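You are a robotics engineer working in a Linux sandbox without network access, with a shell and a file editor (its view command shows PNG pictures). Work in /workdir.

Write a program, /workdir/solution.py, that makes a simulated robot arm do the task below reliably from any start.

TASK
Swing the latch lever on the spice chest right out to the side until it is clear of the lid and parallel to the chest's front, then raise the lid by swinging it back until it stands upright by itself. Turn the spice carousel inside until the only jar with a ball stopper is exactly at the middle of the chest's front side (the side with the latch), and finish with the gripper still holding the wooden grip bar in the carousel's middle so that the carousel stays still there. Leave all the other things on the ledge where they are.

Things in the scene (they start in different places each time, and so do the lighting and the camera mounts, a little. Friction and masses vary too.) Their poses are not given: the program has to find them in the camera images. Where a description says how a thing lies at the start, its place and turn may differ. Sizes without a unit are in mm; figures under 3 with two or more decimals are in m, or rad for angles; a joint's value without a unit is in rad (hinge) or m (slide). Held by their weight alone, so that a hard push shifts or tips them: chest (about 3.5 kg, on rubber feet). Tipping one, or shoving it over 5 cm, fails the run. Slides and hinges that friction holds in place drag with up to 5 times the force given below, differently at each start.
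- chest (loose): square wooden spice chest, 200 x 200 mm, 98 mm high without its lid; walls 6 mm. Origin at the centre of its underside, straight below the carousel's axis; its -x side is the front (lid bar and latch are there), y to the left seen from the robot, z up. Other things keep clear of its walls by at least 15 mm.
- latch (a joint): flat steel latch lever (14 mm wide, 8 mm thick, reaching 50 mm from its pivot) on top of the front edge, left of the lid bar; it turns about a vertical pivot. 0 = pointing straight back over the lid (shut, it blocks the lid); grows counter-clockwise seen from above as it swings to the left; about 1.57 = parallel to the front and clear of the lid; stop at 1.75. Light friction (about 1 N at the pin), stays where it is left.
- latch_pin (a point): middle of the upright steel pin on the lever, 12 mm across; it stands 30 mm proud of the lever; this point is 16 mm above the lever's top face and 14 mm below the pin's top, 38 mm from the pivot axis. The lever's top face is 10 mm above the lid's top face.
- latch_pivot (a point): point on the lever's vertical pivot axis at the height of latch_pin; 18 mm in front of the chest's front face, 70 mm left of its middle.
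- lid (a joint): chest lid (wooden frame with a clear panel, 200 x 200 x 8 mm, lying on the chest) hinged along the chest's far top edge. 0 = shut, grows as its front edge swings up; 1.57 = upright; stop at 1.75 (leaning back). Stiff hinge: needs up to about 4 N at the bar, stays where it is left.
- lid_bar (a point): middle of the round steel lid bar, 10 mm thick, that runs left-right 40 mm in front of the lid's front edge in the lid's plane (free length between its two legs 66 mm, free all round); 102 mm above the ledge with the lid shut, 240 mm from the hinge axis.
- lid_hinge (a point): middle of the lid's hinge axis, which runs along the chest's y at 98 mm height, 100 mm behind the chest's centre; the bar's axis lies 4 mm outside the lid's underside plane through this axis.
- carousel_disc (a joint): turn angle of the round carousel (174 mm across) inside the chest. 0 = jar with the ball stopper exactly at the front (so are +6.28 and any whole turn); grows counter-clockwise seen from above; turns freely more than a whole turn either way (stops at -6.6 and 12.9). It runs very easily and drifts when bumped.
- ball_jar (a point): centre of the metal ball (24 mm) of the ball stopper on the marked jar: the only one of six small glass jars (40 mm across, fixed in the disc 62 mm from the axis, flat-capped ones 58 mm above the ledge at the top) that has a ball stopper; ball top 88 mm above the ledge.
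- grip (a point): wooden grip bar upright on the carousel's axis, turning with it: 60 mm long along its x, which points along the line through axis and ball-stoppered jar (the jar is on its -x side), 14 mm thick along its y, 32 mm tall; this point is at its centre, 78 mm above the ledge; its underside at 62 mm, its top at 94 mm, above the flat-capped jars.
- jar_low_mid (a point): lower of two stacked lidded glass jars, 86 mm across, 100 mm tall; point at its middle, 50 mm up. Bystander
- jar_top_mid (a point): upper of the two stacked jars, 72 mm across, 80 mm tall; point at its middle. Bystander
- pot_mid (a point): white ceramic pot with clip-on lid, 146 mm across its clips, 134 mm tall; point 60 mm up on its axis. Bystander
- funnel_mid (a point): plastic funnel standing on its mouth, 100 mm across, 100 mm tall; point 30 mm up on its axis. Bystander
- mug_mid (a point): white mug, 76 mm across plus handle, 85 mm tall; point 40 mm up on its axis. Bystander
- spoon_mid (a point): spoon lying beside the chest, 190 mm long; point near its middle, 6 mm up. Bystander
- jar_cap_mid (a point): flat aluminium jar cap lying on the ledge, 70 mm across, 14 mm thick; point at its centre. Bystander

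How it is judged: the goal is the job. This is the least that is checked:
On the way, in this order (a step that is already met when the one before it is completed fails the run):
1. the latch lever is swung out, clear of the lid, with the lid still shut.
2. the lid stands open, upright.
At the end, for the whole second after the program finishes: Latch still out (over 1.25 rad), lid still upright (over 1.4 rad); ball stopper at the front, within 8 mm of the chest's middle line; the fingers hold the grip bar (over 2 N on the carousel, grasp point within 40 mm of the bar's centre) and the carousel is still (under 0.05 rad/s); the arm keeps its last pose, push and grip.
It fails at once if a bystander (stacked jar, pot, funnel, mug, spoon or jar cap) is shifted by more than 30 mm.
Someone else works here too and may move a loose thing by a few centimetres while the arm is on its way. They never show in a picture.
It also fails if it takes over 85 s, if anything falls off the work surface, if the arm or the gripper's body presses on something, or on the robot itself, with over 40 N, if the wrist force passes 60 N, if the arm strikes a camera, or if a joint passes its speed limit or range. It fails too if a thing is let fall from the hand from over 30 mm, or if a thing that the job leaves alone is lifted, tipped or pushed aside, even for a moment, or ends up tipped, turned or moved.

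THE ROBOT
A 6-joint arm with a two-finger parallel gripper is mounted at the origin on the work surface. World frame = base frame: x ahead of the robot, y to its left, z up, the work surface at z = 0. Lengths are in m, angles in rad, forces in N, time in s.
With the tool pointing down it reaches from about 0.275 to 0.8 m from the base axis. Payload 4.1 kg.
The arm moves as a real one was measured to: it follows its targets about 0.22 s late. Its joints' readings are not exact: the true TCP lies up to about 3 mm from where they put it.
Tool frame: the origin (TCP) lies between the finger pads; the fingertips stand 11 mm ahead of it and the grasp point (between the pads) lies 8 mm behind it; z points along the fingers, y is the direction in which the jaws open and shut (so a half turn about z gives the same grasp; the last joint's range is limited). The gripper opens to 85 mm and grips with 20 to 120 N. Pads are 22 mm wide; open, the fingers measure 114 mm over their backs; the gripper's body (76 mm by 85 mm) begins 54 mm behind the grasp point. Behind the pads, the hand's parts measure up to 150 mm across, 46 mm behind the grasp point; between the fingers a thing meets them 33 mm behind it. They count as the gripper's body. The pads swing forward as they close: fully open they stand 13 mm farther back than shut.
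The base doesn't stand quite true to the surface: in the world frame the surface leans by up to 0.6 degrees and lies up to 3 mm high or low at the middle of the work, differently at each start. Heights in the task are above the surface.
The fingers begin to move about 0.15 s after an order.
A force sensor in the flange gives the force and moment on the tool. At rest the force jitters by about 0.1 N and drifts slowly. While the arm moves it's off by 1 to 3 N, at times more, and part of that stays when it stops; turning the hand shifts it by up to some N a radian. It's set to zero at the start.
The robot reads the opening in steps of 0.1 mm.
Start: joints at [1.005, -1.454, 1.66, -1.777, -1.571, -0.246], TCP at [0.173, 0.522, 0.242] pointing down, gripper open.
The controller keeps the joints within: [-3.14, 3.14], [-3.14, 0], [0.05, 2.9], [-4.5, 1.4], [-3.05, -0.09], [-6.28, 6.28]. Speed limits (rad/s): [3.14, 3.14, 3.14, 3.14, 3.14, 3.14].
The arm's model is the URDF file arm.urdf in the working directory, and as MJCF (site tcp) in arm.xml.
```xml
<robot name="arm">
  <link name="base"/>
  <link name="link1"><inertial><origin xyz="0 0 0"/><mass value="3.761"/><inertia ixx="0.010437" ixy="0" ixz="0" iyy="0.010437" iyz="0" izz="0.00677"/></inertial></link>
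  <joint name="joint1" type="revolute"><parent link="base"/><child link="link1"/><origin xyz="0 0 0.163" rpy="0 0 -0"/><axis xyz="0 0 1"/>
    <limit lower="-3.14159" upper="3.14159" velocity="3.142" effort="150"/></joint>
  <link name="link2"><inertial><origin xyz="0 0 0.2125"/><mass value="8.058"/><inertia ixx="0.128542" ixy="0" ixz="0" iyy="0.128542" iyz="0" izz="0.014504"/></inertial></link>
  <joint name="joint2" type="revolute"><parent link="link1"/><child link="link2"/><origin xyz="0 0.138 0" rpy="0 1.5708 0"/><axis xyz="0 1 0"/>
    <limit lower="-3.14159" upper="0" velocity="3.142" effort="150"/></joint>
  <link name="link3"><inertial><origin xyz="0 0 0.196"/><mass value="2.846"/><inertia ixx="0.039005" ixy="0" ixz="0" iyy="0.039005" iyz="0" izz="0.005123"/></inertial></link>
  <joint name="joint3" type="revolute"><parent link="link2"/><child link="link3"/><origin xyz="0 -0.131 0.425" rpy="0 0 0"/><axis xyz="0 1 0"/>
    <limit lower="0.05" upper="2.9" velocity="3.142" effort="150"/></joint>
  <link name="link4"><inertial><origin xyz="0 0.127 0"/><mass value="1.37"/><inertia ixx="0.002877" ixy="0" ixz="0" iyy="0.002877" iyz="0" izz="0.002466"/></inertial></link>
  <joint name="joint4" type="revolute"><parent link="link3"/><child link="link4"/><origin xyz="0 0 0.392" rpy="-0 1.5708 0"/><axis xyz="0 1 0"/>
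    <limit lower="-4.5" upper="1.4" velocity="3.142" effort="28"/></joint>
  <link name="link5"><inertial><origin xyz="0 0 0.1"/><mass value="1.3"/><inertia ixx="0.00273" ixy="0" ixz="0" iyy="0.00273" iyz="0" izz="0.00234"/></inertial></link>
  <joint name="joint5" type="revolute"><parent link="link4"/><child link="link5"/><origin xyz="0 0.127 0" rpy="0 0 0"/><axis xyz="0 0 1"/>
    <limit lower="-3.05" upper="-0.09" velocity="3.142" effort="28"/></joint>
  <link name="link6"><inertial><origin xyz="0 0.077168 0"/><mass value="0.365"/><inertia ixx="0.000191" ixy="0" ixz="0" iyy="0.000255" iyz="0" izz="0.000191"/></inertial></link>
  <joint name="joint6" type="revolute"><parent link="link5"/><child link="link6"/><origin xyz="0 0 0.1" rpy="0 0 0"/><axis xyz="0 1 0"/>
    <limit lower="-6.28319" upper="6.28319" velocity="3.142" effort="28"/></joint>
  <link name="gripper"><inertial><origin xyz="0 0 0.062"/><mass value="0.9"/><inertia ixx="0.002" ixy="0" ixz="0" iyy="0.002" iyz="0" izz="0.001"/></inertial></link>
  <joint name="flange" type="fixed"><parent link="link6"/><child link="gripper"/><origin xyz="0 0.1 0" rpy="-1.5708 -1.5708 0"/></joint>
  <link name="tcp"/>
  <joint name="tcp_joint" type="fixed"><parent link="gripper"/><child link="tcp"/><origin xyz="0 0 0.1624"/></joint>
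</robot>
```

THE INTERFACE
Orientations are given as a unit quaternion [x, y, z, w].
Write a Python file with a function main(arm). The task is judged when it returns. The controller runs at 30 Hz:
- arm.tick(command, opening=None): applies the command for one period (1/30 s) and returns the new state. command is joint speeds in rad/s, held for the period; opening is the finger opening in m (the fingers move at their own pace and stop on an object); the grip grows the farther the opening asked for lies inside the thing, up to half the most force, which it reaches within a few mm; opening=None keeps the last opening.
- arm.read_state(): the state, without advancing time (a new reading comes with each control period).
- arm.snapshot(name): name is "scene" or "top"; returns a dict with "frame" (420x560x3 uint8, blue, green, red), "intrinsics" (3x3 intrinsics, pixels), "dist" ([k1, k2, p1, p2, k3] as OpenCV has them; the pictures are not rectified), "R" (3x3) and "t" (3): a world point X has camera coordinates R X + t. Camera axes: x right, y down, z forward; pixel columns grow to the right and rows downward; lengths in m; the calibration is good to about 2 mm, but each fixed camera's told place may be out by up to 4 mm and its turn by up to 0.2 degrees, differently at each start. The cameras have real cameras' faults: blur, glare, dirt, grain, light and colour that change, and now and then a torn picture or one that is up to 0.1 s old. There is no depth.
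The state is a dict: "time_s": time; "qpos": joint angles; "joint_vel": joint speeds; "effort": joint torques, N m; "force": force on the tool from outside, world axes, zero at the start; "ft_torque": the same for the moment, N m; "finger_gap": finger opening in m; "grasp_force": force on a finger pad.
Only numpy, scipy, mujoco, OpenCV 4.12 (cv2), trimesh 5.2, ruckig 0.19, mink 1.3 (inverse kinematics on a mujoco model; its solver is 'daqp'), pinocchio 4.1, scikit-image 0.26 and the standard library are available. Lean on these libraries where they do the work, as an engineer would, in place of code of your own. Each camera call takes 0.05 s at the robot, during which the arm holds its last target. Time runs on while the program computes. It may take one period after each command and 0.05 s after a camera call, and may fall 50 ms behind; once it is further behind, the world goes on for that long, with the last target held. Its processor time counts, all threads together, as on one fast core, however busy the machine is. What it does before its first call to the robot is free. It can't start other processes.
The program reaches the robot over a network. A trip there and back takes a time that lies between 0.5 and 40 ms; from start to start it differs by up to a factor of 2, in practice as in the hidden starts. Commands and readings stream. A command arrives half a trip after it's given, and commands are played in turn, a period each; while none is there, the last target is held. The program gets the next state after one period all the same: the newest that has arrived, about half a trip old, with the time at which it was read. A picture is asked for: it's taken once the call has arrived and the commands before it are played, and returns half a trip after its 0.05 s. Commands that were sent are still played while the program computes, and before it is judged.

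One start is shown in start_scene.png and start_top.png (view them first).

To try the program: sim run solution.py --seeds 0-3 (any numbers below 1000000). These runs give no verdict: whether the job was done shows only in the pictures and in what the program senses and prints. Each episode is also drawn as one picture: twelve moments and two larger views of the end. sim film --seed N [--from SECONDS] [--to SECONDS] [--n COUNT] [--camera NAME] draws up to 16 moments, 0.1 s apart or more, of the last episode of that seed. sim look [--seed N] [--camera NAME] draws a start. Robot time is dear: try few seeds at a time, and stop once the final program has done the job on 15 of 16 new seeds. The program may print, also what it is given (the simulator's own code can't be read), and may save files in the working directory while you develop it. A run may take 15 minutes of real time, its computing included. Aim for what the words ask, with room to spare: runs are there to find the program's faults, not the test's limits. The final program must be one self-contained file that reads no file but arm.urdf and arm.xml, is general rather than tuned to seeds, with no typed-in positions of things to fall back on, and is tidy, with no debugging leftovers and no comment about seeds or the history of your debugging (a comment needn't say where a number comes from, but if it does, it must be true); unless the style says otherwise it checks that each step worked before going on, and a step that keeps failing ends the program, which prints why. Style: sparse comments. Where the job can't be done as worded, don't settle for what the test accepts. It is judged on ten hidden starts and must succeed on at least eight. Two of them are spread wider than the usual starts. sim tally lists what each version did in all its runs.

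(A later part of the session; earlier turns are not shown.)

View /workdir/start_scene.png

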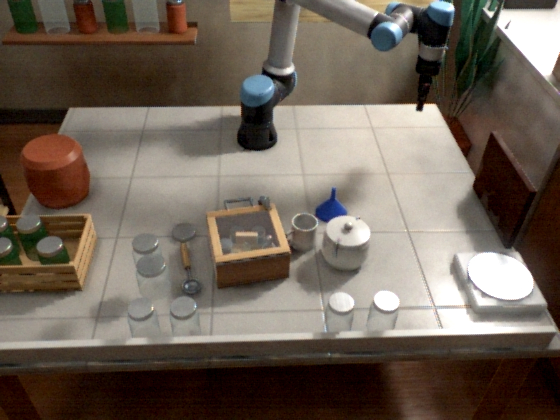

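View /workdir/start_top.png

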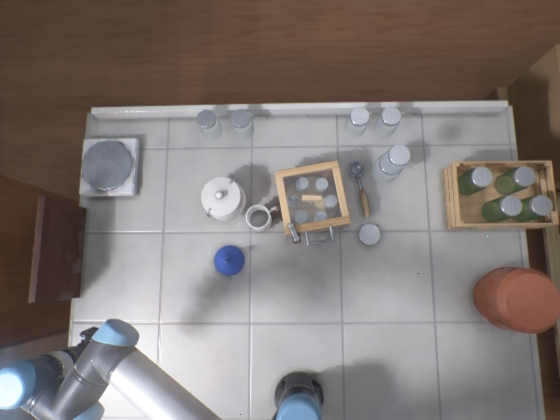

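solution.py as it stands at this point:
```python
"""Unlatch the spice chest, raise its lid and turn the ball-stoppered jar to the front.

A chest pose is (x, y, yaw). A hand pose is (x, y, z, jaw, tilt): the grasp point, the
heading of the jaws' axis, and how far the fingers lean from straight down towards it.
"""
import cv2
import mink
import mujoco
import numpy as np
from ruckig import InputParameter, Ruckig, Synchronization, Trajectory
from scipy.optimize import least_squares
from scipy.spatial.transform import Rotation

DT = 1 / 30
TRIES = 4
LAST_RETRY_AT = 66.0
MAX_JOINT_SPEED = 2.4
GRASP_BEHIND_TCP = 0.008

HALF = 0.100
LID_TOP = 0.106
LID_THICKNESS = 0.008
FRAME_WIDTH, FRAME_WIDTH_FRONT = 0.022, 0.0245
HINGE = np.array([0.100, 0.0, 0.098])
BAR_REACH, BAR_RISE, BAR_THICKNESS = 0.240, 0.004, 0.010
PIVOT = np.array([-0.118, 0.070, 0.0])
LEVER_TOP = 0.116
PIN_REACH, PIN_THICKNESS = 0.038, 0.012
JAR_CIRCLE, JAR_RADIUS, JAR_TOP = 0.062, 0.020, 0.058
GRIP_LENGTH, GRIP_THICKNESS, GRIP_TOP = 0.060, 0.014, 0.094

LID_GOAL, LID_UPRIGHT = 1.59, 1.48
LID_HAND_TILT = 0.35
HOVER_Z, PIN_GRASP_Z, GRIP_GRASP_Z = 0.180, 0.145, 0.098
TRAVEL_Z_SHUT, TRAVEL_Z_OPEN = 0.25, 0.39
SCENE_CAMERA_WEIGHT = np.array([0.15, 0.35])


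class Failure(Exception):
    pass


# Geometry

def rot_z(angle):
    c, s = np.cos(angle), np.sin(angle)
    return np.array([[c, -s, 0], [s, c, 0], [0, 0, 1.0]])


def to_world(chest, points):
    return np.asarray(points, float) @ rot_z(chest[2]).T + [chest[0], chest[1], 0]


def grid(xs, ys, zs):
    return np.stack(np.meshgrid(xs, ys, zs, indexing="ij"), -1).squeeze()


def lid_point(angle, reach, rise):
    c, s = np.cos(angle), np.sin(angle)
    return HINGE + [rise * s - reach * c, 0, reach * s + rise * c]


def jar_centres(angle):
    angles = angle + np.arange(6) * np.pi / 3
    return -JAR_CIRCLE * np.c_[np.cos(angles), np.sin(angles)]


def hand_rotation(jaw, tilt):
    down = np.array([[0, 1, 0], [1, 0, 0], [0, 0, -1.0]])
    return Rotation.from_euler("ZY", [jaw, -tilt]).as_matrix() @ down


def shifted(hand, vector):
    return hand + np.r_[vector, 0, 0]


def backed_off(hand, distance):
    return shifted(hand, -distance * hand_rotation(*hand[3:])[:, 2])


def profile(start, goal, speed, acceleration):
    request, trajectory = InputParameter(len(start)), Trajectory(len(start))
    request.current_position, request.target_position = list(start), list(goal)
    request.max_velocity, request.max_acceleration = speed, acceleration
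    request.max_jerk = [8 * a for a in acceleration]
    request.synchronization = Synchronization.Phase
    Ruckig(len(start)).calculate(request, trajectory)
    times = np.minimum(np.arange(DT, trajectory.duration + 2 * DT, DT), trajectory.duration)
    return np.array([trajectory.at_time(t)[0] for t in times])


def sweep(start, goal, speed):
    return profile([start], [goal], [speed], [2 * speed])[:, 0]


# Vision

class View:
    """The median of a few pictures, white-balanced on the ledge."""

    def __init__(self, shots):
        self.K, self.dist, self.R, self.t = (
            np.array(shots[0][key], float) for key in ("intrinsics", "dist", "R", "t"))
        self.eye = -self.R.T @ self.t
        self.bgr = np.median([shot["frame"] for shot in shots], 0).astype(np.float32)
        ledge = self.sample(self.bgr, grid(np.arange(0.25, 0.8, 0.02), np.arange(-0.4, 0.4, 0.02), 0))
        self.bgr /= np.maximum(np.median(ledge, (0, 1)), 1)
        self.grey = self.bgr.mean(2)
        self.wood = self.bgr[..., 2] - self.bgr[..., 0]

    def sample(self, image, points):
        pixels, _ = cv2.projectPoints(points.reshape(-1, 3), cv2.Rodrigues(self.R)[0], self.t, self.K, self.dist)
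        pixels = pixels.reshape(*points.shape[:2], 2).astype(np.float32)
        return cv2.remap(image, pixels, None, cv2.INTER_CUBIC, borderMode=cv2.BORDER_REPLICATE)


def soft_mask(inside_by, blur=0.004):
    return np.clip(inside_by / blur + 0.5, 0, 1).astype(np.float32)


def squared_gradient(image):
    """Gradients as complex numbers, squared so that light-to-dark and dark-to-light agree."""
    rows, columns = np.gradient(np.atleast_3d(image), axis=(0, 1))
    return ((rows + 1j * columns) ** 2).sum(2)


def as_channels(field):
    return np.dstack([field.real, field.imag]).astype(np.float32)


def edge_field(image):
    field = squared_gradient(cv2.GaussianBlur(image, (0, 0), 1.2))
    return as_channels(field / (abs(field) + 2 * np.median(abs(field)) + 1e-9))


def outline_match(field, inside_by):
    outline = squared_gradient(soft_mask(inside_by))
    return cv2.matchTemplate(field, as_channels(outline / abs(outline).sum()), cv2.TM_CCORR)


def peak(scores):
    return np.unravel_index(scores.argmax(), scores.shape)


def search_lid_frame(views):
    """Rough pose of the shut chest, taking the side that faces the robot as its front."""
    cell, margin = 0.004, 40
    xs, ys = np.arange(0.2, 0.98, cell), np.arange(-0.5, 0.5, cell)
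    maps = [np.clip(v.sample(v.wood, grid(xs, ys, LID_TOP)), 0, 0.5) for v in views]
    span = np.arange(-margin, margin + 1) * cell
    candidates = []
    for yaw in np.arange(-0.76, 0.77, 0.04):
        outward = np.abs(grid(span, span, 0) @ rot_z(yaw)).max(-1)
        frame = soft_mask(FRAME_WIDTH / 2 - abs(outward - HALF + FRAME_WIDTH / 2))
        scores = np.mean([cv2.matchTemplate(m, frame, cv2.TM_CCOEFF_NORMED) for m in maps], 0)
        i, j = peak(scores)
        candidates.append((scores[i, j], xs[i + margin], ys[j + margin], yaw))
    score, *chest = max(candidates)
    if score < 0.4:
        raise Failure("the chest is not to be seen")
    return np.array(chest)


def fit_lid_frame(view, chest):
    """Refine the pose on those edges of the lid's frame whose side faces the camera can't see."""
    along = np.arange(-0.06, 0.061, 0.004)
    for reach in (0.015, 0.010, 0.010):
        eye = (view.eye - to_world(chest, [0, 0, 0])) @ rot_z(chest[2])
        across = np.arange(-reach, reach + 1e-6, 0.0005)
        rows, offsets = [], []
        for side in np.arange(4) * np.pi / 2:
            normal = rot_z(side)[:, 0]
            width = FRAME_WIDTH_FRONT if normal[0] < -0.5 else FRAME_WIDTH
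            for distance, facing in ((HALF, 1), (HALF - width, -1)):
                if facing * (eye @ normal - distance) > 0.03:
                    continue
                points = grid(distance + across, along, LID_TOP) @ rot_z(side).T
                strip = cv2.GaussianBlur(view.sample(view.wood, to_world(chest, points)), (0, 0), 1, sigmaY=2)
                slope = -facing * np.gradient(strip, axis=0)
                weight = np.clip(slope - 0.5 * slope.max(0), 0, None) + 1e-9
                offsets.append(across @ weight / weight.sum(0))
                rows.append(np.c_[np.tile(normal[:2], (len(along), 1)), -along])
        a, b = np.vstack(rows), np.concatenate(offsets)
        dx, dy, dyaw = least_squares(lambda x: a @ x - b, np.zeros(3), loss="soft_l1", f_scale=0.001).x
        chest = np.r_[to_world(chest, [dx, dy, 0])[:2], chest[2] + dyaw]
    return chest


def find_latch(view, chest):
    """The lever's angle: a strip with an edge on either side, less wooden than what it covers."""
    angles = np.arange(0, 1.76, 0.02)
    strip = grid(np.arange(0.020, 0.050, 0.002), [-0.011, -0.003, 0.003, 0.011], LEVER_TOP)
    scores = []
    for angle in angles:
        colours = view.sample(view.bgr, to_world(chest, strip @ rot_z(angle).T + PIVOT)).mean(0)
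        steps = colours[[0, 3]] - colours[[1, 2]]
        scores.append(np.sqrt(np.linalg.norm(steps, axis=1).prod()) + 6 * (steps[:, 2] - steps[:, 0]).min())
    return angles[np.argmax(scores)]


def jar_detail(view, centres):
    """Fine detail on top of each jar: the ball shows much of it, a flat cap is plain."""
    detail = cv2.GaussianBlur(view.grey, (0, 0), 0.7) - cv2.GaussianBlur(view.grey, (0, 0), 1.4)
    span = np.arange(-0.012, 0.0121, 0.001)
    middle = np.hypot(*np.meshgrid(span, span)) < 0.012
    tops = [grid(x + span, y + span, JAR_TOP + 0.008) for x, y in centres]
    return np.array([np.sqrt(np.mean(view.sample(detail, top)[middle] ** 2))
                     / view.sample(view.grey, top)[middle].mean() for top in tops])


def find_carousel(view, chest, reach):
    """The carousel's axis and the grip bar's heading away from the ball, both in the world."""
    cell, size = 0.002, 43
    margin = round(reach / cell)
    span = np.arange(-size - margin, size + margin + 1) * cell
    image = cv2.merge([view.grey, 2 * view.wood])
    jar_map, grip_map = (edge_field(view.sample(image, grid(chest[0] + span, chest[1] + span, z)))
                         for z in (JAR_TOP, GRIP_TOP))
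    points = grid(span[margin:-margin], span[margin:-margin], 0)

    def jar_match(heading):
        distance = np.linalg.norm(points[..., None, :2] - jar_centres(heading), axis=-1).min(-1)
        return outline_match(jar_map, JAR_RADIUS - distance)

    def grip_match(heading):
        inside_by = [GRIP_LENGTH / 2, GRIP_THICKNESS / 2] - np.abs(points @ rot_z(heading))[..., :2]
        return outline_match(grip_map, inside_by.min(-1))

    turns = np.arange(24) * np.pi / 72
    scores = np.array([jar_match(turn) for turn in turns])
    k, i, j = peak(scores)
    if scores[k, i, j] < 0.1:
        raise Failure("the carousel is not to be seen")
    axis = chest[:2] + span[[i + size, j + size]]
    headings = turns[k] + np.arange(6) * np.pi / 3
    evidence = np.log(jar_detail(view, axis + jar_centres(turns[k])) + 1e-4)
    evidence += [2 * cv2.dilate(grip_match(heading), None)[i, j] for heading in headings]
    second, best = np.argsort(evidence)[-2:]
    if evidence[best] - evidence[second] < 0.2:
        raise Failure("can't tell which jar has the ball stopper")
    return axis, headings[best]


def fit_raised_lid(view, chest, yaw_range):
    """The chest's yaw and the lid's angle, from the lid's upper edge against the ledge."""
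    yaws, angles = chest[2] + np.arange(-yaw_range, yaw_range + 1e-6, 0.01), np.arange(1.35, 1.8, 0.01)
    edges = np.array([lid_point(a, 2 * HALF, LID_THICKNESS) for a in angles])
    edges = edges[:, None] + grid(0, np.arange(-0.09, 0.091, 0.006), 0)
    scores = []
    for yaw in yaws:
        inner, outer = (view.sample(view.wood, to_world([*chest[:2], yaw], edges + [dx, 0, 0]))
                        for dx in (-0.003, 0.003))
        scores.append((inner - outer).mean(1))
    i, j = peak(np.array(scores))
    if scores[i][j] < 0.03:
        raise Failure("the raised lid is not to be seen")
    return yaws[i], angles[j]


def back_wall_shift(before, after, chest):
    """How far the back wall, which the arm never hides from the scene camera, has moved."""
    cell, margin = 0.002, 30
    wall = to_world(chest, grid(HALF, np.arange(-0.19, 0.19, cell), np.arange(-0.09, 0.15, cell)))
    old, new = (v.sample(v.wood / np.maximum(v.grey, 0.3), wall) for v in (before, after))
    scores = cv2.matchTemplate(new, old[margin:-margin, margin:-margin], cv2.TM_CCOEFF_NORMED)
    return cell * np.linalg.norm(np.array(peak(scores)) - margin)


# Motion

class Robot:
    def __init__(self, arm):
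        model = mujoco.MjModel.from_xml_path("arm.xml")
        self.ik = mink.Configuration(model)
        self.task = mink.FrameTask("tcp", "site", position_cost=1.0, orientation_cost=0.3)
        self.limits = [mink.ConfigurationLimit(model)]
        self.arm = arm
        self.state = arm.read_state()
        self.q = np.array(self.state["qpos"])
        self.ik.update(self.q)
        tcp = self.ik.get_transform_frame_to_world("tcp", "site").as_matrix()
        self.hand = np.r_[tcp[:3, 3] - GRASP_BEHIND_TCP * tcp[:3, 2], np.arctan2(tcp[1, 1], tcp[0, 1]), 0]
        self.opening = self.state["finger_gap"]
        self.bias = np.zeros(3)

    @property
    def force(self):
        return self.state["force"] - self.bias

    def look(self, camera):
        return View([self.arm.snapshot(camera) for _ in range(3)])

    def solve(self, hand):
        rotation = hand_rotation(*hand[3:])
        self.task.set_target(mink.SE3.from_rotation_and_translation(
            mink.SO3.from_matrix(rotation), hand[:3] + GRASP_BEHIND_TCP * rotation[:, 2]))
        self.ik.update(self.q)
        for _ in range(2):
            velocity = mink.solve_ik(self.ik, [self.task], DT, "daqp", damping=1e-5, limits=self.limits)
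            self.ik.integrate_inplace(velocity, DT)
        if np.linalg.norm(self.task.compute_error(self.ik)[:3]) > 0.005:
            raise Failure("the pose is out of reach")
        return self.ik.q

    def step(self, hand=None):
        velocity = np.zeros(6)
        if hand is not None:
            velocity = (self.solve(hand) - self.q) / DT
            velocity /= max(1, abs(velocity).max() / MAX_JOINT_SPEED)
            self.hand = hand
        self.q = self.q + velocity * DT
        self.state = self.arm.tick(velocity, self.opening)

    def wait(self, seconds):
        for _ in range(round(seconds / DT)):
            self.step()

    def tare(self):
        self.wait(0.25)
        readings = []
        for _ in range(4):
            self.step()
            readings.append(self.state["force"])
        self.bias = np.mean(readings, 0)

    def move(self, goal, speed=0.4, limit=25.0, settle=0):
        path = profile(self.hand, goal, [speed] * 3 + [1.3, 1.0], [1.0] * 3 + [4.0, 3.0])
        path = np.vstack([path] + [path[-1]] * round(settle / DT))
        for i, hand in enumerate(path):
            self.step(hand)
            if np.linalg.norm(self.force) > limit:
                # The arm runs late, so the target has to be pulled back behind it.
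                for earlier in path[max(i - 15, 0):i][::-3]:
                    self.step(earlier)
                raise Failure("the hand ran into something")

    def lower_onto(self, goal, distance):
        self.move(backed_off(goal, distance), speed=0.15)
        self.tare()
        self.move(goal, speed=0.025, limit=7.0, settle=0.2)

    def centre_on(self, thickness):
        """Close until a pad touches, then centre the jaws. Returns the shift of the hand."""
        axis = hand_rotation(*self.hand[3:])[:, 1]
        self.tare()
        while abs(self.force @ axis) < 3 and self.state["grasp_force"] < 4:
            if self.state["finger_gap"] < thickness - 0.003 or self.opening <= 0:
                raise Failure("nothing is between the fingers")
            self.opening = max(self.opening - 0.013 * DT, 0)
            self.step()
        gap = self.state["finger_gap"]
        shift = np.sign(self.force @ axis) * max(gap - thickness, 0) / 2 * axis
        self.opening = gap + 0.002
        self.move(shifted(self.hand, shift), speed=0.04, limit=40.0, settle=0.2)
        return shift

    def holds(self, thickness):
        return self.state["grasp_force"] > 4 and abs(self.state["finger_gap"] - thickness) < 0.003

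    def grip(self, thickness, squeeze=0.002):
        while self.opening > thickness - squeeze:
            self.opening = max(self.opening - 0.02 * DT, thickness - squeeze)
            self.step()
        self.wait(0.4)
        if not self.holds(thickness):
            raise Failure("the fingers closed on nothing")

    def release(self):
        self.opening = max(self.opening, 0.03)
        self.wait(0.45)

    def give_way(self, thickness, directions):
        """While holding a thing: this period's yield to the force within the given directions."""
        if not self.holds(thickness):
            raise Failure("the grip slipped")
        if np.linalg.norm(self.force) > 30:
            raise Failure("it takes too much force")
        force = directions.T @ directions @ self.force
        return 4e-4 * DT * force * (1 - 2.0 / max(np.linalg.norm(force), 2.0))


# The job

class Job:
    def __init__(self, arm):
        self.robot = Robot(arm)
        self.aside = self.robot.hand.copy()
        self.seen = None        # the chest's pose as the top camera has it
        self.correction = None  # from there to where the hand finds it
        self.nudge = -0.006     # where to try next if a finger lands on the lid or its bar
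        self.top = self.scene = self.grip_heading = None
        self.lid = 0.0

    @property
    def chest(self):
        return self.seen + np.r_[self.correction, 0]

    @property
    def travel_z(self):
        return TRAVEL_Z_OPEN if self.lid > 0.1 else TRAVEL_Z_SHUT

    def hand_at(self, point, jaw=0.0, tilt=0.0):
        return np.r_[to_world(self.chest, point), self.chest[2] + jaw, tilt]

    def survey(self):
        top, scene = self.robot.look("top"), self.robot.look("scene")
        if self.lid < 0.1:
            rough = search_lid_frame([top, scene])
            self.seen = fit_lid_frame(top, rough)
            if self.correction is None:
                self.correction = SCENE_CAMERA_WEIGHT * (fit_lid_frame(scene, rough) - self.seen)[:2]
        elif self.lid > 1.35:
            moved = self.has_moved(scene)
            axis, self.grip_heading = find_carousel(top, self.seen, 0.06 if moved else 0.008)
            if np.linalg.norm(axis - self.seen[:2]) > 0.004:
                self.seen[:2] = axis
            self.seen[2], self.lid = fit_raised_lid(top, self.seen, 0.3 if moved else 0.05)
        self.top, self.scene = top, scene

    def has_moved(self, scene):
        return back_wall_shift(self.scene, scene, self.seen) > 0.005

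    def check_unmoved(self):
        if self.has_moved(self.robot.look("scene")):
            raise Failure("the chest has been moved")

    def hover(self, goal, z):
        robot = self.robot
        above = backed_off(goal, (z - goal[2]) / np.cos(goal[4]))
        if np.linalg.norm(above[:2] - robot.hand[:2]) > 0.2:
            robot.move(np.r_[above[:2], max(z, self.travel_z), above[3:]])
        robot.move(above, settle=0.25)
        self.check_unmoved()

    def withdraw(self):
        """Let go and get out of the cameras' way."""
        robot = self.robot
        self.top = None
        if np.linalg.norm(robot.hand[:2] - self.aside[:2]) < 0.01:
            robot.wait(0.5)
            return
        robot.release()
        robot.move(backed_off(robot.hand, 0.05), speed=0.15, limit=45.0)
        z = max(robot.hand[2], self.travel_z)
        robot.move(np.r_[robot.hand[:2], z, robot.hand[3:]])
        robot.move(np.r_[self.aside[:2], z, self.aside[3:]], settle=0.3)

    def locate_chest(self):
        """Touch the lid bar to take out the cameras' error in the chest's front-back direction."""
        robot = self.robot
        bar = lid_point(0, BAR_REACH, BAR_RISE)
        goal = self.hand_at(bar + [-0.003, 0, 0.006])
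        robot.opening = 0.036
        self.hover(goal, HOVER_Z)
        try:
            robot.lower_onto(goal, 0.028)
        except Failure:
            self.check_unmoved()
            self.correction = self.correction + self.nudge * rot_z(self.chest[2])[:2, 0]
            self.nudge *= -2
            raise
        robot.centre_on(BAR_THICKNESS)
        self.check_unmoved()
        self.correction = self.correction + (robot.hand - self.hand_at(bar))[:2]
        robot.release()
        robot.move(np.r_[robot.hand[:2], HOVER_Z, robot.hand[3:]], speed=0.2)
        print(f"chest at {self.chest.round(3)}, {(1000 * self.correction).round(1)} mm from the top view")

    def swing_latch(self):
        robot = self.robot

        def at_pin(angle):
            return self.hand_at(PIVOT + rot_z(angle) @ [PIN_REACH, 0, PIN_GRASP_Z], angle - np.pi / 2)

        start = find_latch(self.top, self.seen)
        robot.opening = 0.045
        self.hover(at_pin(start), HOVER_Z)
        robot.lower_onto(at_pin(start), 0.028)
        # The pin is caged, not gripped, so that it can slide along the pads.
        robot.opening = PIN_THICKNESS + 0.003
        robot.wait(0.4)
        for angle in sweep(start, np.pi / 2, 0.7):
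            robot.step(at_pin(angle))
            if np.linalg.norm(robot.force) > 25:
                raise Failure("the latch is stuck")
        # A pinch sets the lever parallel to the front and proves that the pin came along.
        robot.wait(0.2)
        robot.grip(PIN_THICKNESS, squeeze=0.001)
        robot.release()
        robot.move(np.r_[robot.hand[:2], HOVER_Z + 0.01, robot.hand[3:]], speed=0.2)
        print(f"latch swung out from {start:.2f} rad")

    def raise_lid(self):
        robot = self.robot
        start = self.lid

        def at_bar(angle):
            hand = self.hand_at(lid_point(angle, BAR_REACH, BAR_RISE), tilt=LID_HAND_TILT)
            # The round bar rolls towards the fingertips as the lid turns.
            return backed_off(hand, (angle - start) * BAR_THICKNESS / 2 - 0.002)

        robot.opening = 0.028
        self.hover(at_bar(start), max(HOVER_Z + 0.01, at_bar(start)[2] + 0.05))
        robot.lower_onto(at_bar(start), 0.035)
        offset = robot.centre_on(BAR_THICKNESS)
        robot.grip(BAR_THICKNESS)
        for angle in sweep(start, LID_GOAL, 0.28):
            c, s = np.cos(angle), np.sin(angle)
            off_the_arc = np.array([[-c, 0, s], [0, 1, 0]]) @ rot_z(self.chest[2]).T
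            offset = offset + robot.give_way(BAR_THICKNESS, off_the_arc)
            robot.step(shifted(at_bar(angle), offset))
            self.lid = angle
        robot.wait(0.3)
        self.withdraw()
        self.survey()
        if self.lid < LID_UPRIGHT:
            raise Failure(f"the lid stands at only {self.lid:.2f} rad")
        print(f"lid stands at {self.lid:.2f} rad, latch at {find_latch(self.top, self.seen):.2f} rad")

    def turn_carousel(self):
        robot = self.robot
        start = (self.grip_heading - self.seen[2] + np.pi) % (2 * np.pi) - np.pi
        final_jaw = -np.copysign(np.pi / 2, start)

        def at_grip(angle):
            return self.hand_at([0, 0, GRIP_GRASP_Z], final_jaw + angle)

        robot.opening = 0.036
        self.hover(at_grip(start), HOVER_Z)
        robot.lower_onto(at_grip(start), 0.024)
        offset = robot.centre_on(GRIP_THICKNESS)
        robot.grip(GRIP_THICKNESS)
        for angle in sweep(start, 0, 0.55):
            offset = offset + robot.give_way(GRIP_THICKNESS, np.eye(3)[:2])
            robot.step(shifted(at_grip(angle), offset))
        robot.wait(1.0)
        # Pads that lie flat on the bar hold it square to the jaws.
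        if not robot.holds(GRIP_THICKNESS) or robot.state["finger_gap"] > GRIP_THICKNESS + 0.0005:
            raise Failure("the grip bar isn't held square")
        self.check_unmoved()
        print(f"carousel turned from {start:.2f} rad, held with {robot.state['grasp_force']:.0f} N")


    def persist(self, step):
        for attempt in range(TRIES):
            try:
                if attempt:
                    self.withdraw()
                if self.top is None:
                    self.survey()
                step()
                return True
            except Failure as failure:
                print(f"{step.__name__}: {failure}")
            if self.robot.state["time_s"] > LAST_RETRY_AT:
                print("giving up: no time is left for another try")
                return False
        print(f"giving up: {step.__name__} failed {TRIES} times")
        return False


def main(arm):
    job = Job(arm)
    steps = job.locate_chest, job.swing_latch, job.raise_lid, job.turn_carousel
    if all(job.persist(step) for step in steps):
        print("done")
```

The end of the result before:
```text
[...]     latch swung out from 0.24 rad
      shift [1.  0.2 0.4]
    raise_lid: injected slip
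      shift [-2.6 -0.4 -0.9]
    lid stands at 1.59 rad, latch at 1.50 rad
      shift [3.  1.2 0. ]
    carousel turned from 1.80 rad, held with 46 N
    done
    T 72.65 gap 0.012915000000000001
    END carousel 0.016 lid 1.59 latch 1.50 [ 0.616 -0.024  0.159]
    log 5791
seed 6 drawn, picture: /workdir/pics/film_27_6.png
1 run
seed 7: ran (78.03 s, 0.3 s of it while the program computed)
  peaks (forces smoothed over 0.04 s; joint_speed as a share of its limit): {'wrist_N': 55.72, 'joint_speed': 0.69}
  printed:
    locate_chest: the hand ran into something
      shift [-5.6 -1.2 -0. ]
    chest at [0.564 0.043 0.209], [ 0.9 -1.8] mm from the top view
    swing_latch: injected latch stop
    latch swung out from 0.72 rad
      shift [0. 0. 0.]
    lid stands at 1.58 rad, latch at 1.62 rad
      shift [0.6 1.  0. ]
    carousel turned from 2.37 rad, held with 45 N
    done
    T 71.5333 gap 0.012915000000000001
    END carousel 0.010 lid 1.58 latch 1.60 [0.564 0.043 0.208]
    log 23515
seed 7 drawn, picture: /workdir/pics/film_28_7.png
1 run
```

```bash
cd /workdir; python3 - <<'E'
import pickle,numpy as np,mujoco
m=mujoco.MjModel.from_xml_path('arm.xml');d=mujoco.MjData(m)
def z(q): d.qpos=q;mujoco.mj_kinematics(m,d);return d.site_xpos[0][2]*1e3
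L=pickle.load(open('runs/23515.pkl','rb'))['log']
F=np.array([np.linalg.norm(l[0]['force']) for l in L]);i=F.argmax()
q=np.array([1.0049,-1.4535,1.66,-1.7773,-1.5708,-.2461])+np.cumsum([l[1] for l in L],0)/30
for k in range(i-12,i+9): print(L[k][0]['time_s'],L[k][0]['force'].round(1),round(z(L[k][0]['qpos']),2),round(z(q[k]),2))
import glob
for g in glob.glob('runs/*.pkl'):
    D=pickle.load(open(g,'rb'));L=D['log'];M=D['marks'];t=np.array([l[0]['time_s'] for l in L]);F=np.array([l[0]['force'] for l in L]);o=[]
    for a,b in zip(M,M[1:]):
        if a[1]=='lowe' and b[1]=='cent':
            f=F[(t>b[0]-1.5)&(t<b[0])];e=f[4:]-f[:4].mean(0);o.append((np.linalg.norm(e,axis=1).max().round(1),e[:,2].max().round(1)))
    print(g,np.array(o).tolist())
E
```

```text
5.3583 [-0.8  0.2  0.1] 117.19 111.06
5.3917 [-0.4  0.4  0.4] 116.37 110.23
5.425 [-0.6  1.   0.1] 115.54 109.4
5.4583 [-0.1  0.8  0.5] 114.71 108.56
5.4917 [-0.9  1.   0.2] 113.88 107.73
5.525 [-0.8  1.2  0.7] 113.05 106.9
5.5583 [-1.2  0.9  0.1] 112.22 106.06
5.5917 [-1.8  1.   4.5] 111.39 105.23
5.625 [-7.   1.1 17.1] 110.82 104.4
5.6583 [-12.1   2.   27.1] 110.35 105.23
5.6917 [-16.8   2.5  37.3] 109.92 107.73
5.725 [-22.5   3.4  47.2] 109.5 110.23
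5.7583 [-25.7   3.8  53.6] 109.21 112.73
5.7917 [-26.3   3.9  53.3] 109.15 115.23
6.0667 [-0.9  0.8 -0.1] 113.55 115.23
6.1 [-1.1  0.3  0.2] 113.95 115.23
6.1333 [-0.8  0.7 -0.1] 114.26 115.23
6.1667 [-0.6  0.8 -0.2] 114.5 115.23
6.2 [-0.7  0.9 -0.2] 114.69 115.23
6.2333 [-1.   0.9 -0.2] 114.82 115.23
6.2667 [-0.7  0.7  0.1] 114.93 115.23
runs/17325.pkl []
runs/40852.pkl [[0.9, 0.5], [1.0, 0.3], [0.9, 0.9]]
runs/38192.pkl []
runs/24520.pkl [[1.1, 0.7], [1.0, 0.5], [1.1, 0.1]]
runs/23515.pkl [[1.4, 1.3], [1.1, 1.1], [1.0, 0.7]]
runs/26656.pkl [[1.0, 0.7], [2.0, 0.3], [1.2, 0.7]]
runs/29594.pkl [[1.2, 0.9], [1.5, 0.4], [1.3, 1.1]]
runs/35565.pkl [[1.0, 0.6], [1.2, 0.4], [1.2, 0.5]]
runs/5791.pkl [[1.6, 0.2], [1.3, 0.3], [1.2, 0.4], [0.9, 0.7]]
runs/4376.pkl [[1.0, 0.4], [1.3, 0.4], [0.8, 0.5]]
runs/4712.pkl [[1.3, 0.1], [1.1, 0.8], [1.3, 1.1]]
```

```bash
cd /workdir; python3 - <<'E'
s=open('solution.py').read()
def R(a,b):
    global s
    assert s.count(a)==1,a
    s=s.replace(a,b)
R("speed=0.025, limit=7.0","speed=0.014, limit=4.5")
R("lower_onto(goal, 0.028)","lower_onto(goal, 0.020)")
R("lower_onto(at_pin(start), 0.028)","lower_onto(at_pin(start), 0.025)")
R("lower_onto(at_bar(start), 0.035)","lower_onto(at_bar(start), 0.030)")
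R("lower_onto(at_grip(start), 0.024)","lower_onto(at_grip(start), 0.020)")
R("            if np.linalg.norm(axis - self.seen[:2]) > 0.004:\n","            if moved:\n")
R("path[max(i - 15, 0):i][::-3]","path[max(i - 20, 0):i][::-5]")
open('solution.py','w').write(s)
E
cat > inj2.py <<'E'

_survey=Job.survey; _n=[0]
def _sv(s):
    _survey(s); _n[0]+=1
    if _n[0]==1: s.correction=s.correction+[.016,0]
Job.survey=_sv
Job.swing_latch=lambda s: (_ for _ in ()).throw(SystemExit)
E
cat solution.py wrap.py inj2.py > dev2.py; sim run dev2.py --seeds 7 | head -12; sim run solution.py --seeds 100-103
```

```text
seed 7: stopped at 20.00 s: the program stopped with an error, or used up its computing time (20.0 s)
  peaks (forces smoothed over 0.04 s; joint_speed as a share of its limit): {'wrist_N': 29.5, 'joint_speed': 0.5}
  printed:
    locate_chest: the hand ran into something
      shift [-5.6 -1.2 -0. ]
    chest at [0.564 0.043 0.208], [ 0.9 -1.8] mm from the top view
    log 23515
seed 7 drawn, picture: /workdir/pics/film_29_7.png
1 run
seed 100: ran (55.53 s, 0.19 s of it while the program computed)
  peaks (forces smoothed over 0.04 s; joint_speed as a share of its limit): {'wrist_N': 11.46, 'joint_speed': 0.43}
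  printed:
    chest at [ 0.532  0.133 -0.275], [0.3 2.6] mm from the top view
    latch swung out from 0.02 rad
    lid stands at 1.59 rad, latch at 1.54 rad
    carousel turned from -2.40 rad, held with 43 N
    done
seed 101: ran (54.9 s, 0.17 s of it while the program computed)
  peaks (forces smoothed over 0.04 s; joint_speed as a share of its limit): {'wrist_N': 11.52, 'joint_speed': 0.47}
  printed:
    chest at [ 0.609 -0.043  0.163], [-2.  -0.4] mm from the top view
    latch swung out from 0.06 rad
    lid stands at 1.58 rad, latch at 1.56 rad
    carousel turned from 1.45 rad, held with 43 N
    done
seed 102: ran (53.63 s, 0.17 s of it while the program computed)
  peaks (forces smoothed over 0.04 s; joint_speed as a share of its limit): {'wrist_N': 9.31, 'joint_speed': 0.46}
  printed:
    chest at [ 0.591  0.074 -0.005], [-3.8 -1.2] mm from the top view
    latch swung out from 0.14 rad
    lid stands at 1.59 rad, latch at 1.56 rad
    carousel turned from 1.31 rad, held with 43 N
    done
seed 103: ran (55.92 s, 0.12 s of it while the program computed)
  peaks (forces smoothed over 0.04 s; joint_speed as a share of its limit): {'wrist_N': 14.5, 'joint_speed': 0.49}
  printed:
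    chest at [0.577 0.016 0.21 ], [-2.5 -5. ] mm from the top view
    latch swung out from 0.02 rad
    lid stands at 1.58 rad, latch at 1.62 rad
    carousel turned from -2.26 rad, held with 41 N
    done
seed 100 drawn, picture: /workdir/pics/film_33_100.png
seed 101 drawn, picture: /workdir/pics/film_33_101.png
seed 102 drawn, picture: /workdir/pics/film_33_102.png
seed 103 drawn, picture: /workdir/pics/film_33_103.png
4 run
```

View /workdir/pics/film_33_100.png

```bash
cd /workdir; cat solution.py | sed -n '/^# Motion/,$p'
```

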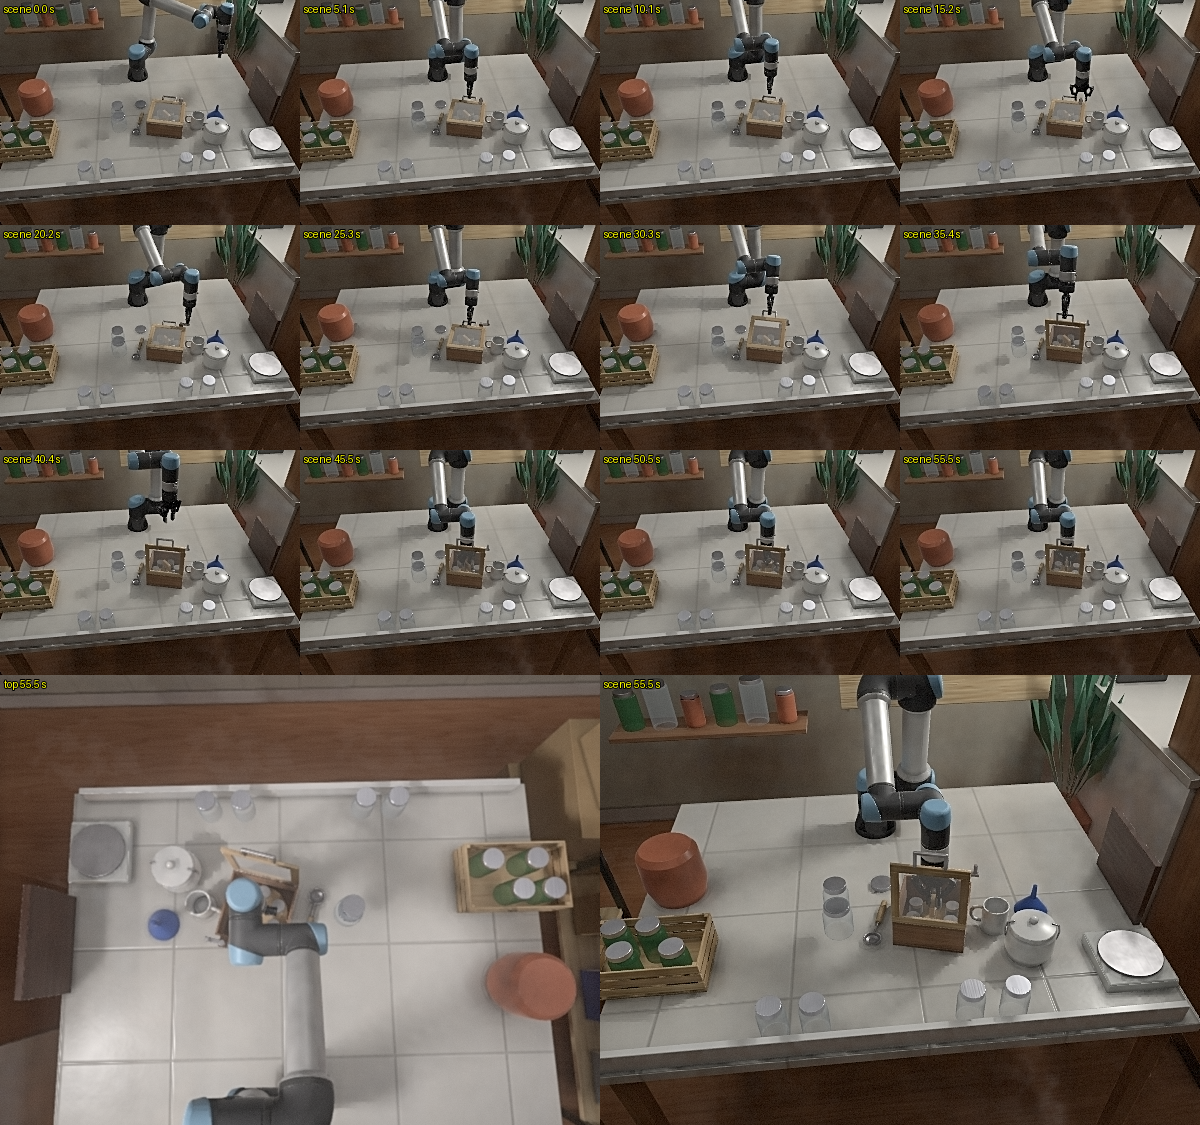

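```text
# Motion

class Robot:
    def __init__(self, arm):
        model = mujoco.MjModel.from_xml_path("arm.xml")
        self.ik = mink.Configuration(model)
        self.task = mink.FrameTask("tcp", "site", position_cost=1.0, orientation_cost=0.3)
        self.limits = [mink.ConfigurationLimit(model)]
        self.arm = arm
        self.state = arm.read_state()
        self.q = np.array(self.state["qpos"])
        self.ik.update(self.q)
        tcp = self.ik.get_transform_frame_to_world("tcp", "site").as_matrix()
        self.hand = np.r_[tcp[:3, 3] - GRASP_BEHIND_TCP * tcp[:3, 2], np.arctan2(tcp[1, 1], tcp[0, 1]), 0]
        self.opening = self.state["finger_gap"]
        self.bias = np.zeros(3)

    @property
    def force(self):
        return self.state["force"] - self.bias

    def look(self, camera):
        return View([self.arm.snapshot(camera) for _ in range(3)])

    def solve(self, hand):
        rotation = hand_rotation(*hand[3:])
        self.task.set_target(mink.SE3.from_rotation_and_translation(
            mink.SO3.from_matrix(rotation), hand[:3] + GRASP_BEHIND_TCP * rotation[:, 2]))
        self.ik.update(self.q)
        for _ in range(2):
            velocity = mink.solve_ik(self.ik, [self.task], DT, "daqp", damping=1e-5, limits=self.limits)
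            self.ik.integrate_inplace(velocity, DT)
        if np.linalg.norm(self.task.compute_error(self.ik)[:3]) > 0.005:
            raise Failure("the pose is out of reach")
        return self.ik.q

    def step(self, hand=None):
        velocity = np.zeros(6)
        if hand is not None:
            velocity = (self.solve(hand) - self.q) / DT
            velocity /= max(1, abs(velocity).max() / MAX_JOINT_SPEED)
            self.hand = hand
        self.q = self.q + velocity * DT
        self.state = self.arm.tick(velocity, self.opening)

    def wait(self, seconds):
        for _ in range(round(seconds / DT)):
            self.step()

    def tare(self):
        self.wait(0.25)
        readings = []
        for _ in range(4):
            self.step()
            readings.append(self.state["force"])
        self.bias = np.mean(readings, 0)

    def move(self, goal, speed=0.4, limit=25.0, settle=0):
        path = profile(self.hand, goal, [speed] * 3 + [1.3, 1.0], [1.0] * 3 + [4.0, 3.0])
        path = np.vstack([path] + [path[-1]] * round(settle / DT))
        for i, hand in enumerate(path):
            self.step(hand)
            if np.linalg.norm(self.force) > limit:
                # The arm runs late, so the target has to be pulled back behind it.
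                for earlier in path[max(i - 20, 0):i][::-5]:
                    self.step(earlier)
                raise Failure("the hand ran into something")

    def lower_onto(self, goal, distance):
        self.move(backed_off(goal, distance), speed=0.15)
        self.tare()
        self.move(goal, speed=0.014, limit=4.5, settle=0.2)

    def centre_on(self, thickness):
        """Close until a pad touches, then centre the jaws. Returns the shift of the hand."""
        axis = hand_rotation(*self.hand[3:])[:, 1]
        self.tare()
        while abs(self.force @ axis) < 3 and self.state["grasp_force"] < 4:
            if self.state["finger_gap"] < thickness - 0.003 or self.opening <= 0:
                raise Failure("nothing is between the fingers")
            self.opening = max(self.opening - 0.013 * DT, 0)
            self.step()
        gap = self.state["finger_gap"]
        shift = np.sign(self.force @ axis) * max(gap - thickness, 0) / 2 * axis
        self.opening = gap + 0.002
        self.move(shifted(self.hand, shift), speed=0.04, limit=40.0, settle=0.2)
        return shift

    def holds(self, thickness):
        return self.state["grasp_force"] > 4 and abs(self.state["finger_gap"] - thickness) < 0.003

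    def grip(self, thickness, squeeze=0.002):
        while self.opening > thickness - squeeze:
            self.opening = max(self.opening - 0.02 * DT, thickness - squeeze)
            self.step()
        self.wait(0.4)
        if not self.holds(thickness):
            raise Failure("the fingers closed on nothing")

    def release(self):
        self.opening = max(self.opening, 0.03)
        self.wait(0.45)

    def give_way(self, thickness, directions):
        """While holding a thing: this period's yield to the force within the given directions."""
        if not self.holds(thickness):
            raise Failure("the grip slipped")
        if np.linalg.norm(self.force) > 30:
            raise Failure("it takes too much force")
        force = directions.T @ directions @ self.force
        return 4e-4 * DT * force * (1 - 2.0 / max(np.linalg.norm(force), 2.0))


# The job

class Job:
    def __init__(self, arm):
        self.robot = Robot(arm)
        self.aside = self.robot.hand.copy()
        self.seen = None        # the chest's pose as the top camera has it
        self.correction = None  # from there to where the hand finds it
        self.nudge = -0.006     # where to try next if a finger lands on the lid or its bar
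        self.top = self.scene = self.grip_heading = None
        self.lid = 0.0

    @property
    def chest(self):
        return self.seen + np.r_[self.correction, 0]

    @property
    def travel_z(self):
        return TRAVEL_Z_OPEN if self.lid > 0.1 else TRAVEL_Z_SHUT

    def hand_at(self, point, jaw=0.0, tilt=0.0):
        return np.r_[to_world(self.chest, point), self.chest[2] + jaw, tilt]

    def survey(self):
        top, scene = self.robot.look("top"), self.robot.look("scene")
        if self.lid < 0.1:
            rough = search_lid_frame([top, scene])
            self.seen = fit_lid_frame(top, rough)
            if self.correction is None:
                self.correction = SCENE_CAMERA_WEIGHT * (fit_lid_frame(scene, rough) - self.seen)[:2]
        elif self.lid > 1.35:
            moved = self.has_moved(scene)
            axis, self.grip_heading = find_carousel(top, self.seen, 0.06 if moved else 0.008)
            if moved:
                self.seen[:2] = axis
            self.seen[2], self.lid = fit_raised_lid(top, self.seen, 0.3 if moved else 0.05)
        self.top, self.scene = top, scene

    def has_moved(self, scene):
        return back_wall_shift(self.scene, scene, self.seen) > 0.005

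    def check_unmoved(self):
        if self.has_moved(self.robot.look("scene")):
            raise Failure("the chest has been moved")

    def hover(self, goal, z):
        robot = self.robot
        above = backed_off(goal, (z - goal[2]) / np.cos(goal[4]))
        if np.linalg.norm(above[:2] - robot.hand[:2]) > 0.2:
            robot.move(np.r_[above[:2], max(z, self.travel_z), above[3:]])
        robot.move(above, settle=0.25)
        self.check_unmoved()

    def withdraw(self):
        """Let go and get out of the cameras' way."""
        robot = self.robot
        self.top = None
        if np.linalg.norm(robot.hand[:2] - self.aside[:2]) < 0.01:
            robot.wait(0.5)
            return
        robot.release()
        robot.move(backed_off(robot.hand, 0.05), speed=0.15, limit=45.0)
        z = max(robot.hand[2], self.travel_z)
        robot.move(np.r_[robot.hand[:2], z, robot.hand[3:]])
        robot.move(np.r_[self.aside[:2], z, self.aside[3:]], settle=0.3)

    def locate_chest(self):
        """Touch the lid bar to take out the cameras' error in the chest's front-back direction."""
        robot = self.robot
        bar = lid_point(0, BAR_REACH, BAR_RISE)
        goal = self.hand_at(bar + [-0.003, 0, 0.006])
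        robot.opening = 0.036
        self.hover(goal, HOVER_Z)
        try:
            robot.lower_onto(goal, 0.020)
        except Failure:
            self.check_unmoved()
            self.correction = self.correction + self.nudge * rot_z(self.chest[2])[:2, 0]
            self.nudge *= -2
            raise
        robot.centre_on(BAR_THICKNESS)
        self.check_unmoved()
        self.correction = self.correction + (robot.hand - self.hand_at(bar))[:2]
        robot.release()
        robot.move(np.r_[robot.hand[:2], HOVER_Z, robot.hand[3:]], speed=0.2)
        print(f"chest at {self.chest.round(3)}, {(1000 * self.correction).round(1)} mm from the top view")

    def swing_latch(self):
        robot = self.robot

        def at_pin(angle):
            return self.hand_at(PIVOT + rot_z(angle) @ [PIN_REACH, 0, PIN_GRASP_Z], angle - np.pi / 2)

        start = find_latch(self.top, self.seen)
        robot.opening = 0.045
        self.hover(at_pin(start), HOVER_Z)
        robot.lower_onto(at_pin(start), 0.025)
        # The pin is caged, not gripped, so that it can slide along the pads.
        robot.opening = PIN_THICKNESS + 0.003
        robot.wait(0.4)
        for angle in sweep(start, np.pi / 2, 0.7):
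            robot.step(at_pin(angle))
            if np.linalg.norm(robot.force) > 25:
                raise Failure("the latch is stuck")
        # A pinch sets the lever parallel to the front and proves that the pin came along.
        robot.wait(0.2)
        robot.grip(PIN_THICKNESS, squeeze=0.001)
        robot.release()
        robot.move(np.r_[robot.hand[:2], HOVER_Z + 0.01, robot.hand[3:]], speed=0.2)
        print(f"latch swung out from {start:.2f} rad")

    def raise_lid(self):
        robot = self.robot
        start = self.lid

        def at_bar(angle):
            hand = self.hand_at(lid_point(angle, BAR_REACH, BAR_RISE), tilt=LID_HAND_TILT)
            # The round bar rolls towards the fingertips as the lid turns.
            return backed_off(hand, (angle - start) * BAR_THICKNESS / 2 - 0.002)

        robot.opening = 0.028
        self.hover(at_bar(start), max(HOVER_Z + 0.01, at_bar(start)[2] + 0.05))
        robot.lower_onto(at_bar(start), 0.030)
        offset = robot.centre_on(BAR_THICKNESS)
        robot.grip(BAR_THICKNESS)
        for angle in sweep(start, LID_GOAL, 0.28):
            c, s = np.cos(angle), np.sin(angle)
            off_the_arc = np.array([[-c, 0, s], [0, 1, 0]]) @ rot_z(self.chest[2]).T
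            offset = offset + robot.give_way(BAR_THICKNESS, off_the_arc)
            robot.step(shifted(at_bar(angle), offset))
            self.lid = angle
        robot.wait(0.3)
        self.withdraw()
        self.survey()
        if self.lid < LID_UPRIGHT:
            raise Failure(f"the lid stands at only {self.lid:.2f} rad")
        print(f"lid stands at {self.lid:.2f} rad, latch at {find_latch(self.top, self.seen):.2f} rad")

    def turn_carousel(self):
        robot = self.robot
        start = (self.grip_heading - self.seen[2] + np.pi) % (2 * np.pi) - np.pi
        final_jaw = -np.copysign(np.pi / 2, start)

        def at_grip(angle):
            return self.hand_at([0, 0, GRIP_GRASP_Z], final_jaw + angle)

        robot.opening = 0.036
        self.hover(at_grip(start), HOVER_Z)
        robot.lower_onto(at_grip(start), 0.020)
        offset = robot.centre_on(GRIP_THICKNESS)
        robot.grip(GRIP_THICKNESS)
        for angle in sweep(start, 0, 0.55):
            offset = offset + robot.give_way(GRIP_THICKNESS, np.eye(3)[:2])
            robot.step(shifted(at_grip(angle), offset))
        robot.wait(1.0)
        # Pads that lie flat on the bar hold it square to the jaws.
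        if not robot.holds(GRIP_THICKNESS) or robot.state["finger_gap"] > GRIP_THICKNESS + 0.0005:
            raise Failure("the grip bar isn't held square")
        self.check_unmoved()
        print(f"carousel turned from {start:.2f} rad, held with {robot.state['grasp_force']:.0f} N")


    def persist(self, step):
        for attempt in range(TRIES):
            try:
                if attempt:
                    self.withdraw()
                if self.top is None:
                    self.survey()
                step()
                return True
            except Failure as failure:
                print(f"{step.__name__}: {failure}")
            if self.robot.state["time_s"] > LAST_RETRY_AT:
                print("giving up: no time is left for another try")
                return False
        print(f"giving up: {step.__name__} failed {TRIES} times")
        return False


def main(arm):
    job = Job(arm)
    steps = job.locate_chest, job.swing_latch, job.raise_lid, job.turn_carousel
    if all(job.persist(step) for step in steps):
        print("done")
```

```bash
cd /workdir; python3 - <<'E'
s=open('solution.py').read()
def R(a,b):
    global s
    assert s.count(a)==1,a
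    s=s.replace(a,b)
R("self.nudge *= -2","self.nudge = -np.copysign(0.012, self.nudge)")
R('top, scene = self.robot.look("top"), self.robot.look("scene")','scene, top = self.robot.look("scene"), self.robot.look("top")')
R("    def raise_lid(self):\n","    def swing_lid(self):\n")
R("""        robot.wait(0.3)
        self.withdraw()
        self.survey()
""","""        robot.wait(0.3)

    def raise_lid(self):
        if self.lid < LID_UPRIGHT:
            self.swing_lid()
            self.withdraw()
            self.survey()
""")
R("N\")\n\n\n    def persist","N\")\n\n    def persist")
open('solution.py','w').write(s)
E
sim run solution.py --seeds 200-207 | grep -v drawn
```

```text
seed 200: ran (54.44 s, 0.14 s of it while the program computed)
  peaks (forces smoothed over 0.04 s; joint_speed as a share of its limit): {'wrist_N': 13.76, 'joint_speed': 0.46}
  printed:
    chest at [ 0.574 -0.012 -0.197], [1.6 0.5] mm from the top view
    latch swung out from 0.22 rad
    lid stands at 1.58 rad, latch at 1.60 rad
    carousel turned from -1.85 rad, held with 45 N
    done
seed 201: ran (57.57 s, 0.16 s of it while the program computed)
  peaks (forces smoothed over 0.04 s; joint_speed as a share of its limit): {'wrist_N': 11.51, 'joint_speed': 0.63}
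  printed:
    chest at [ 0.605 -0.124 -0.011], [-1.1 -0.2] mm from the top view
    latch swung out from 0.10 rad
    lid stands at 1.58 rad, latch at 1.56 rad
    carousel turned from 2.67 rad, held with 41 N
    done
seed 202: ran (64.38 s, 0.13 s of it while the program computed)
  peaks (forces smoothed over 0.04 s; joint_speed as a share of its limit): {'wrist_N': 8.79, 'joint_speed': 0.56}
  printed:
    chest at [ 0.59  -0.125  0.11 ], [-1.5 -0.8] mm from the top view
    latch swung out from 0.00 rad
    raise_lid: the chest has been moved
    lid stands at 1.59 rad, latch at 1.54 rad
    carousel turned from 1.89 rad, held with 42 N
    done
seed 203: ran (55.03 s, 0.16 s of it while the program computed)
  peaks (forces smoothed over 0.04 s; joint_speed as a share of its limit): {'wrist_N': 12.58, 'joint_speed': 0.6}
  printed:
    chest at [0.582 0.054 0.276], [-0.7 -3.8] mm from the top view
    latch swung out from 0.08 rad
    lid stands at 1.59 rad, latch at 1.54 rad
    carousel turned from 1.91 rad, held with 45 N
    done
seed 204: ran (56.07 s, 0.09 s of it while the program computed)
  peaks (forces smoothed over 0.04 s; joint_speed as a share of its limit): {'wrist_N': 14.62, 'joint_speed': 0.72}
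  printed:
    chest at [ 0.612  0.098 -0.162], [-3.7  0.8] mm from the top view
    latch swung out from 0.12 rad
    lid stands at 1.59 rad, latch at 1.60 rad
    carousel turned from 2.75 rad, held with 46 N
    done
seed 205: ran (56.46 s, 0.13 s of it while the program computed)
  peaks (forces smoothed over 0.04 s; joint_speed as a share of its limit): {'wrist_N': 11.3, 'joint_speed': 0.46}
  printed:
    chest at [ 0.603 -0.137  0.076], [-2.3 -1.6] mm from the top view
    latch swung out from 0.00 rad
    lid stands at 1.58 rad, latch at 1.52 rad
    carousel turned from -1.87 rad, held with 44 N
    done
seed 206: ran (55.05 s, 0.19 s of it while the program computed)
  peaks (forces smoothed over 0.04 s; joint_speed as a share of its limit): {'wrist_N': 11.38, 'joint_speed': 0.45}
  printed:
    chest at [ 0.585 -0.064 -0.151], [-0.8 -0.4] mm from the top view
    latch swung out from 0.02 rad
    lid stands at 1.58 rad, latch at 1.56 rad
    carousel turned from 1.55 rad, held with 42 N
    done
seed 207: ran (56.28 s, 0.17 s of it while the program computed)
  peaks (forces smoothed over 0.04 s; joint_speed as a share of its limit): {'wrist_N': 15.23, 'joint_speed': 0.47}
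  printed:
    chest at [0.57  0.033 0.104], [2.7 0.5] mm from the top view
    latch swung out from 0.18 rad
    lid stands at 1.60 rad, latch at 1.54 rad
    carousel turned from -2.82 rad, held with 46 N
    done
8 run
```

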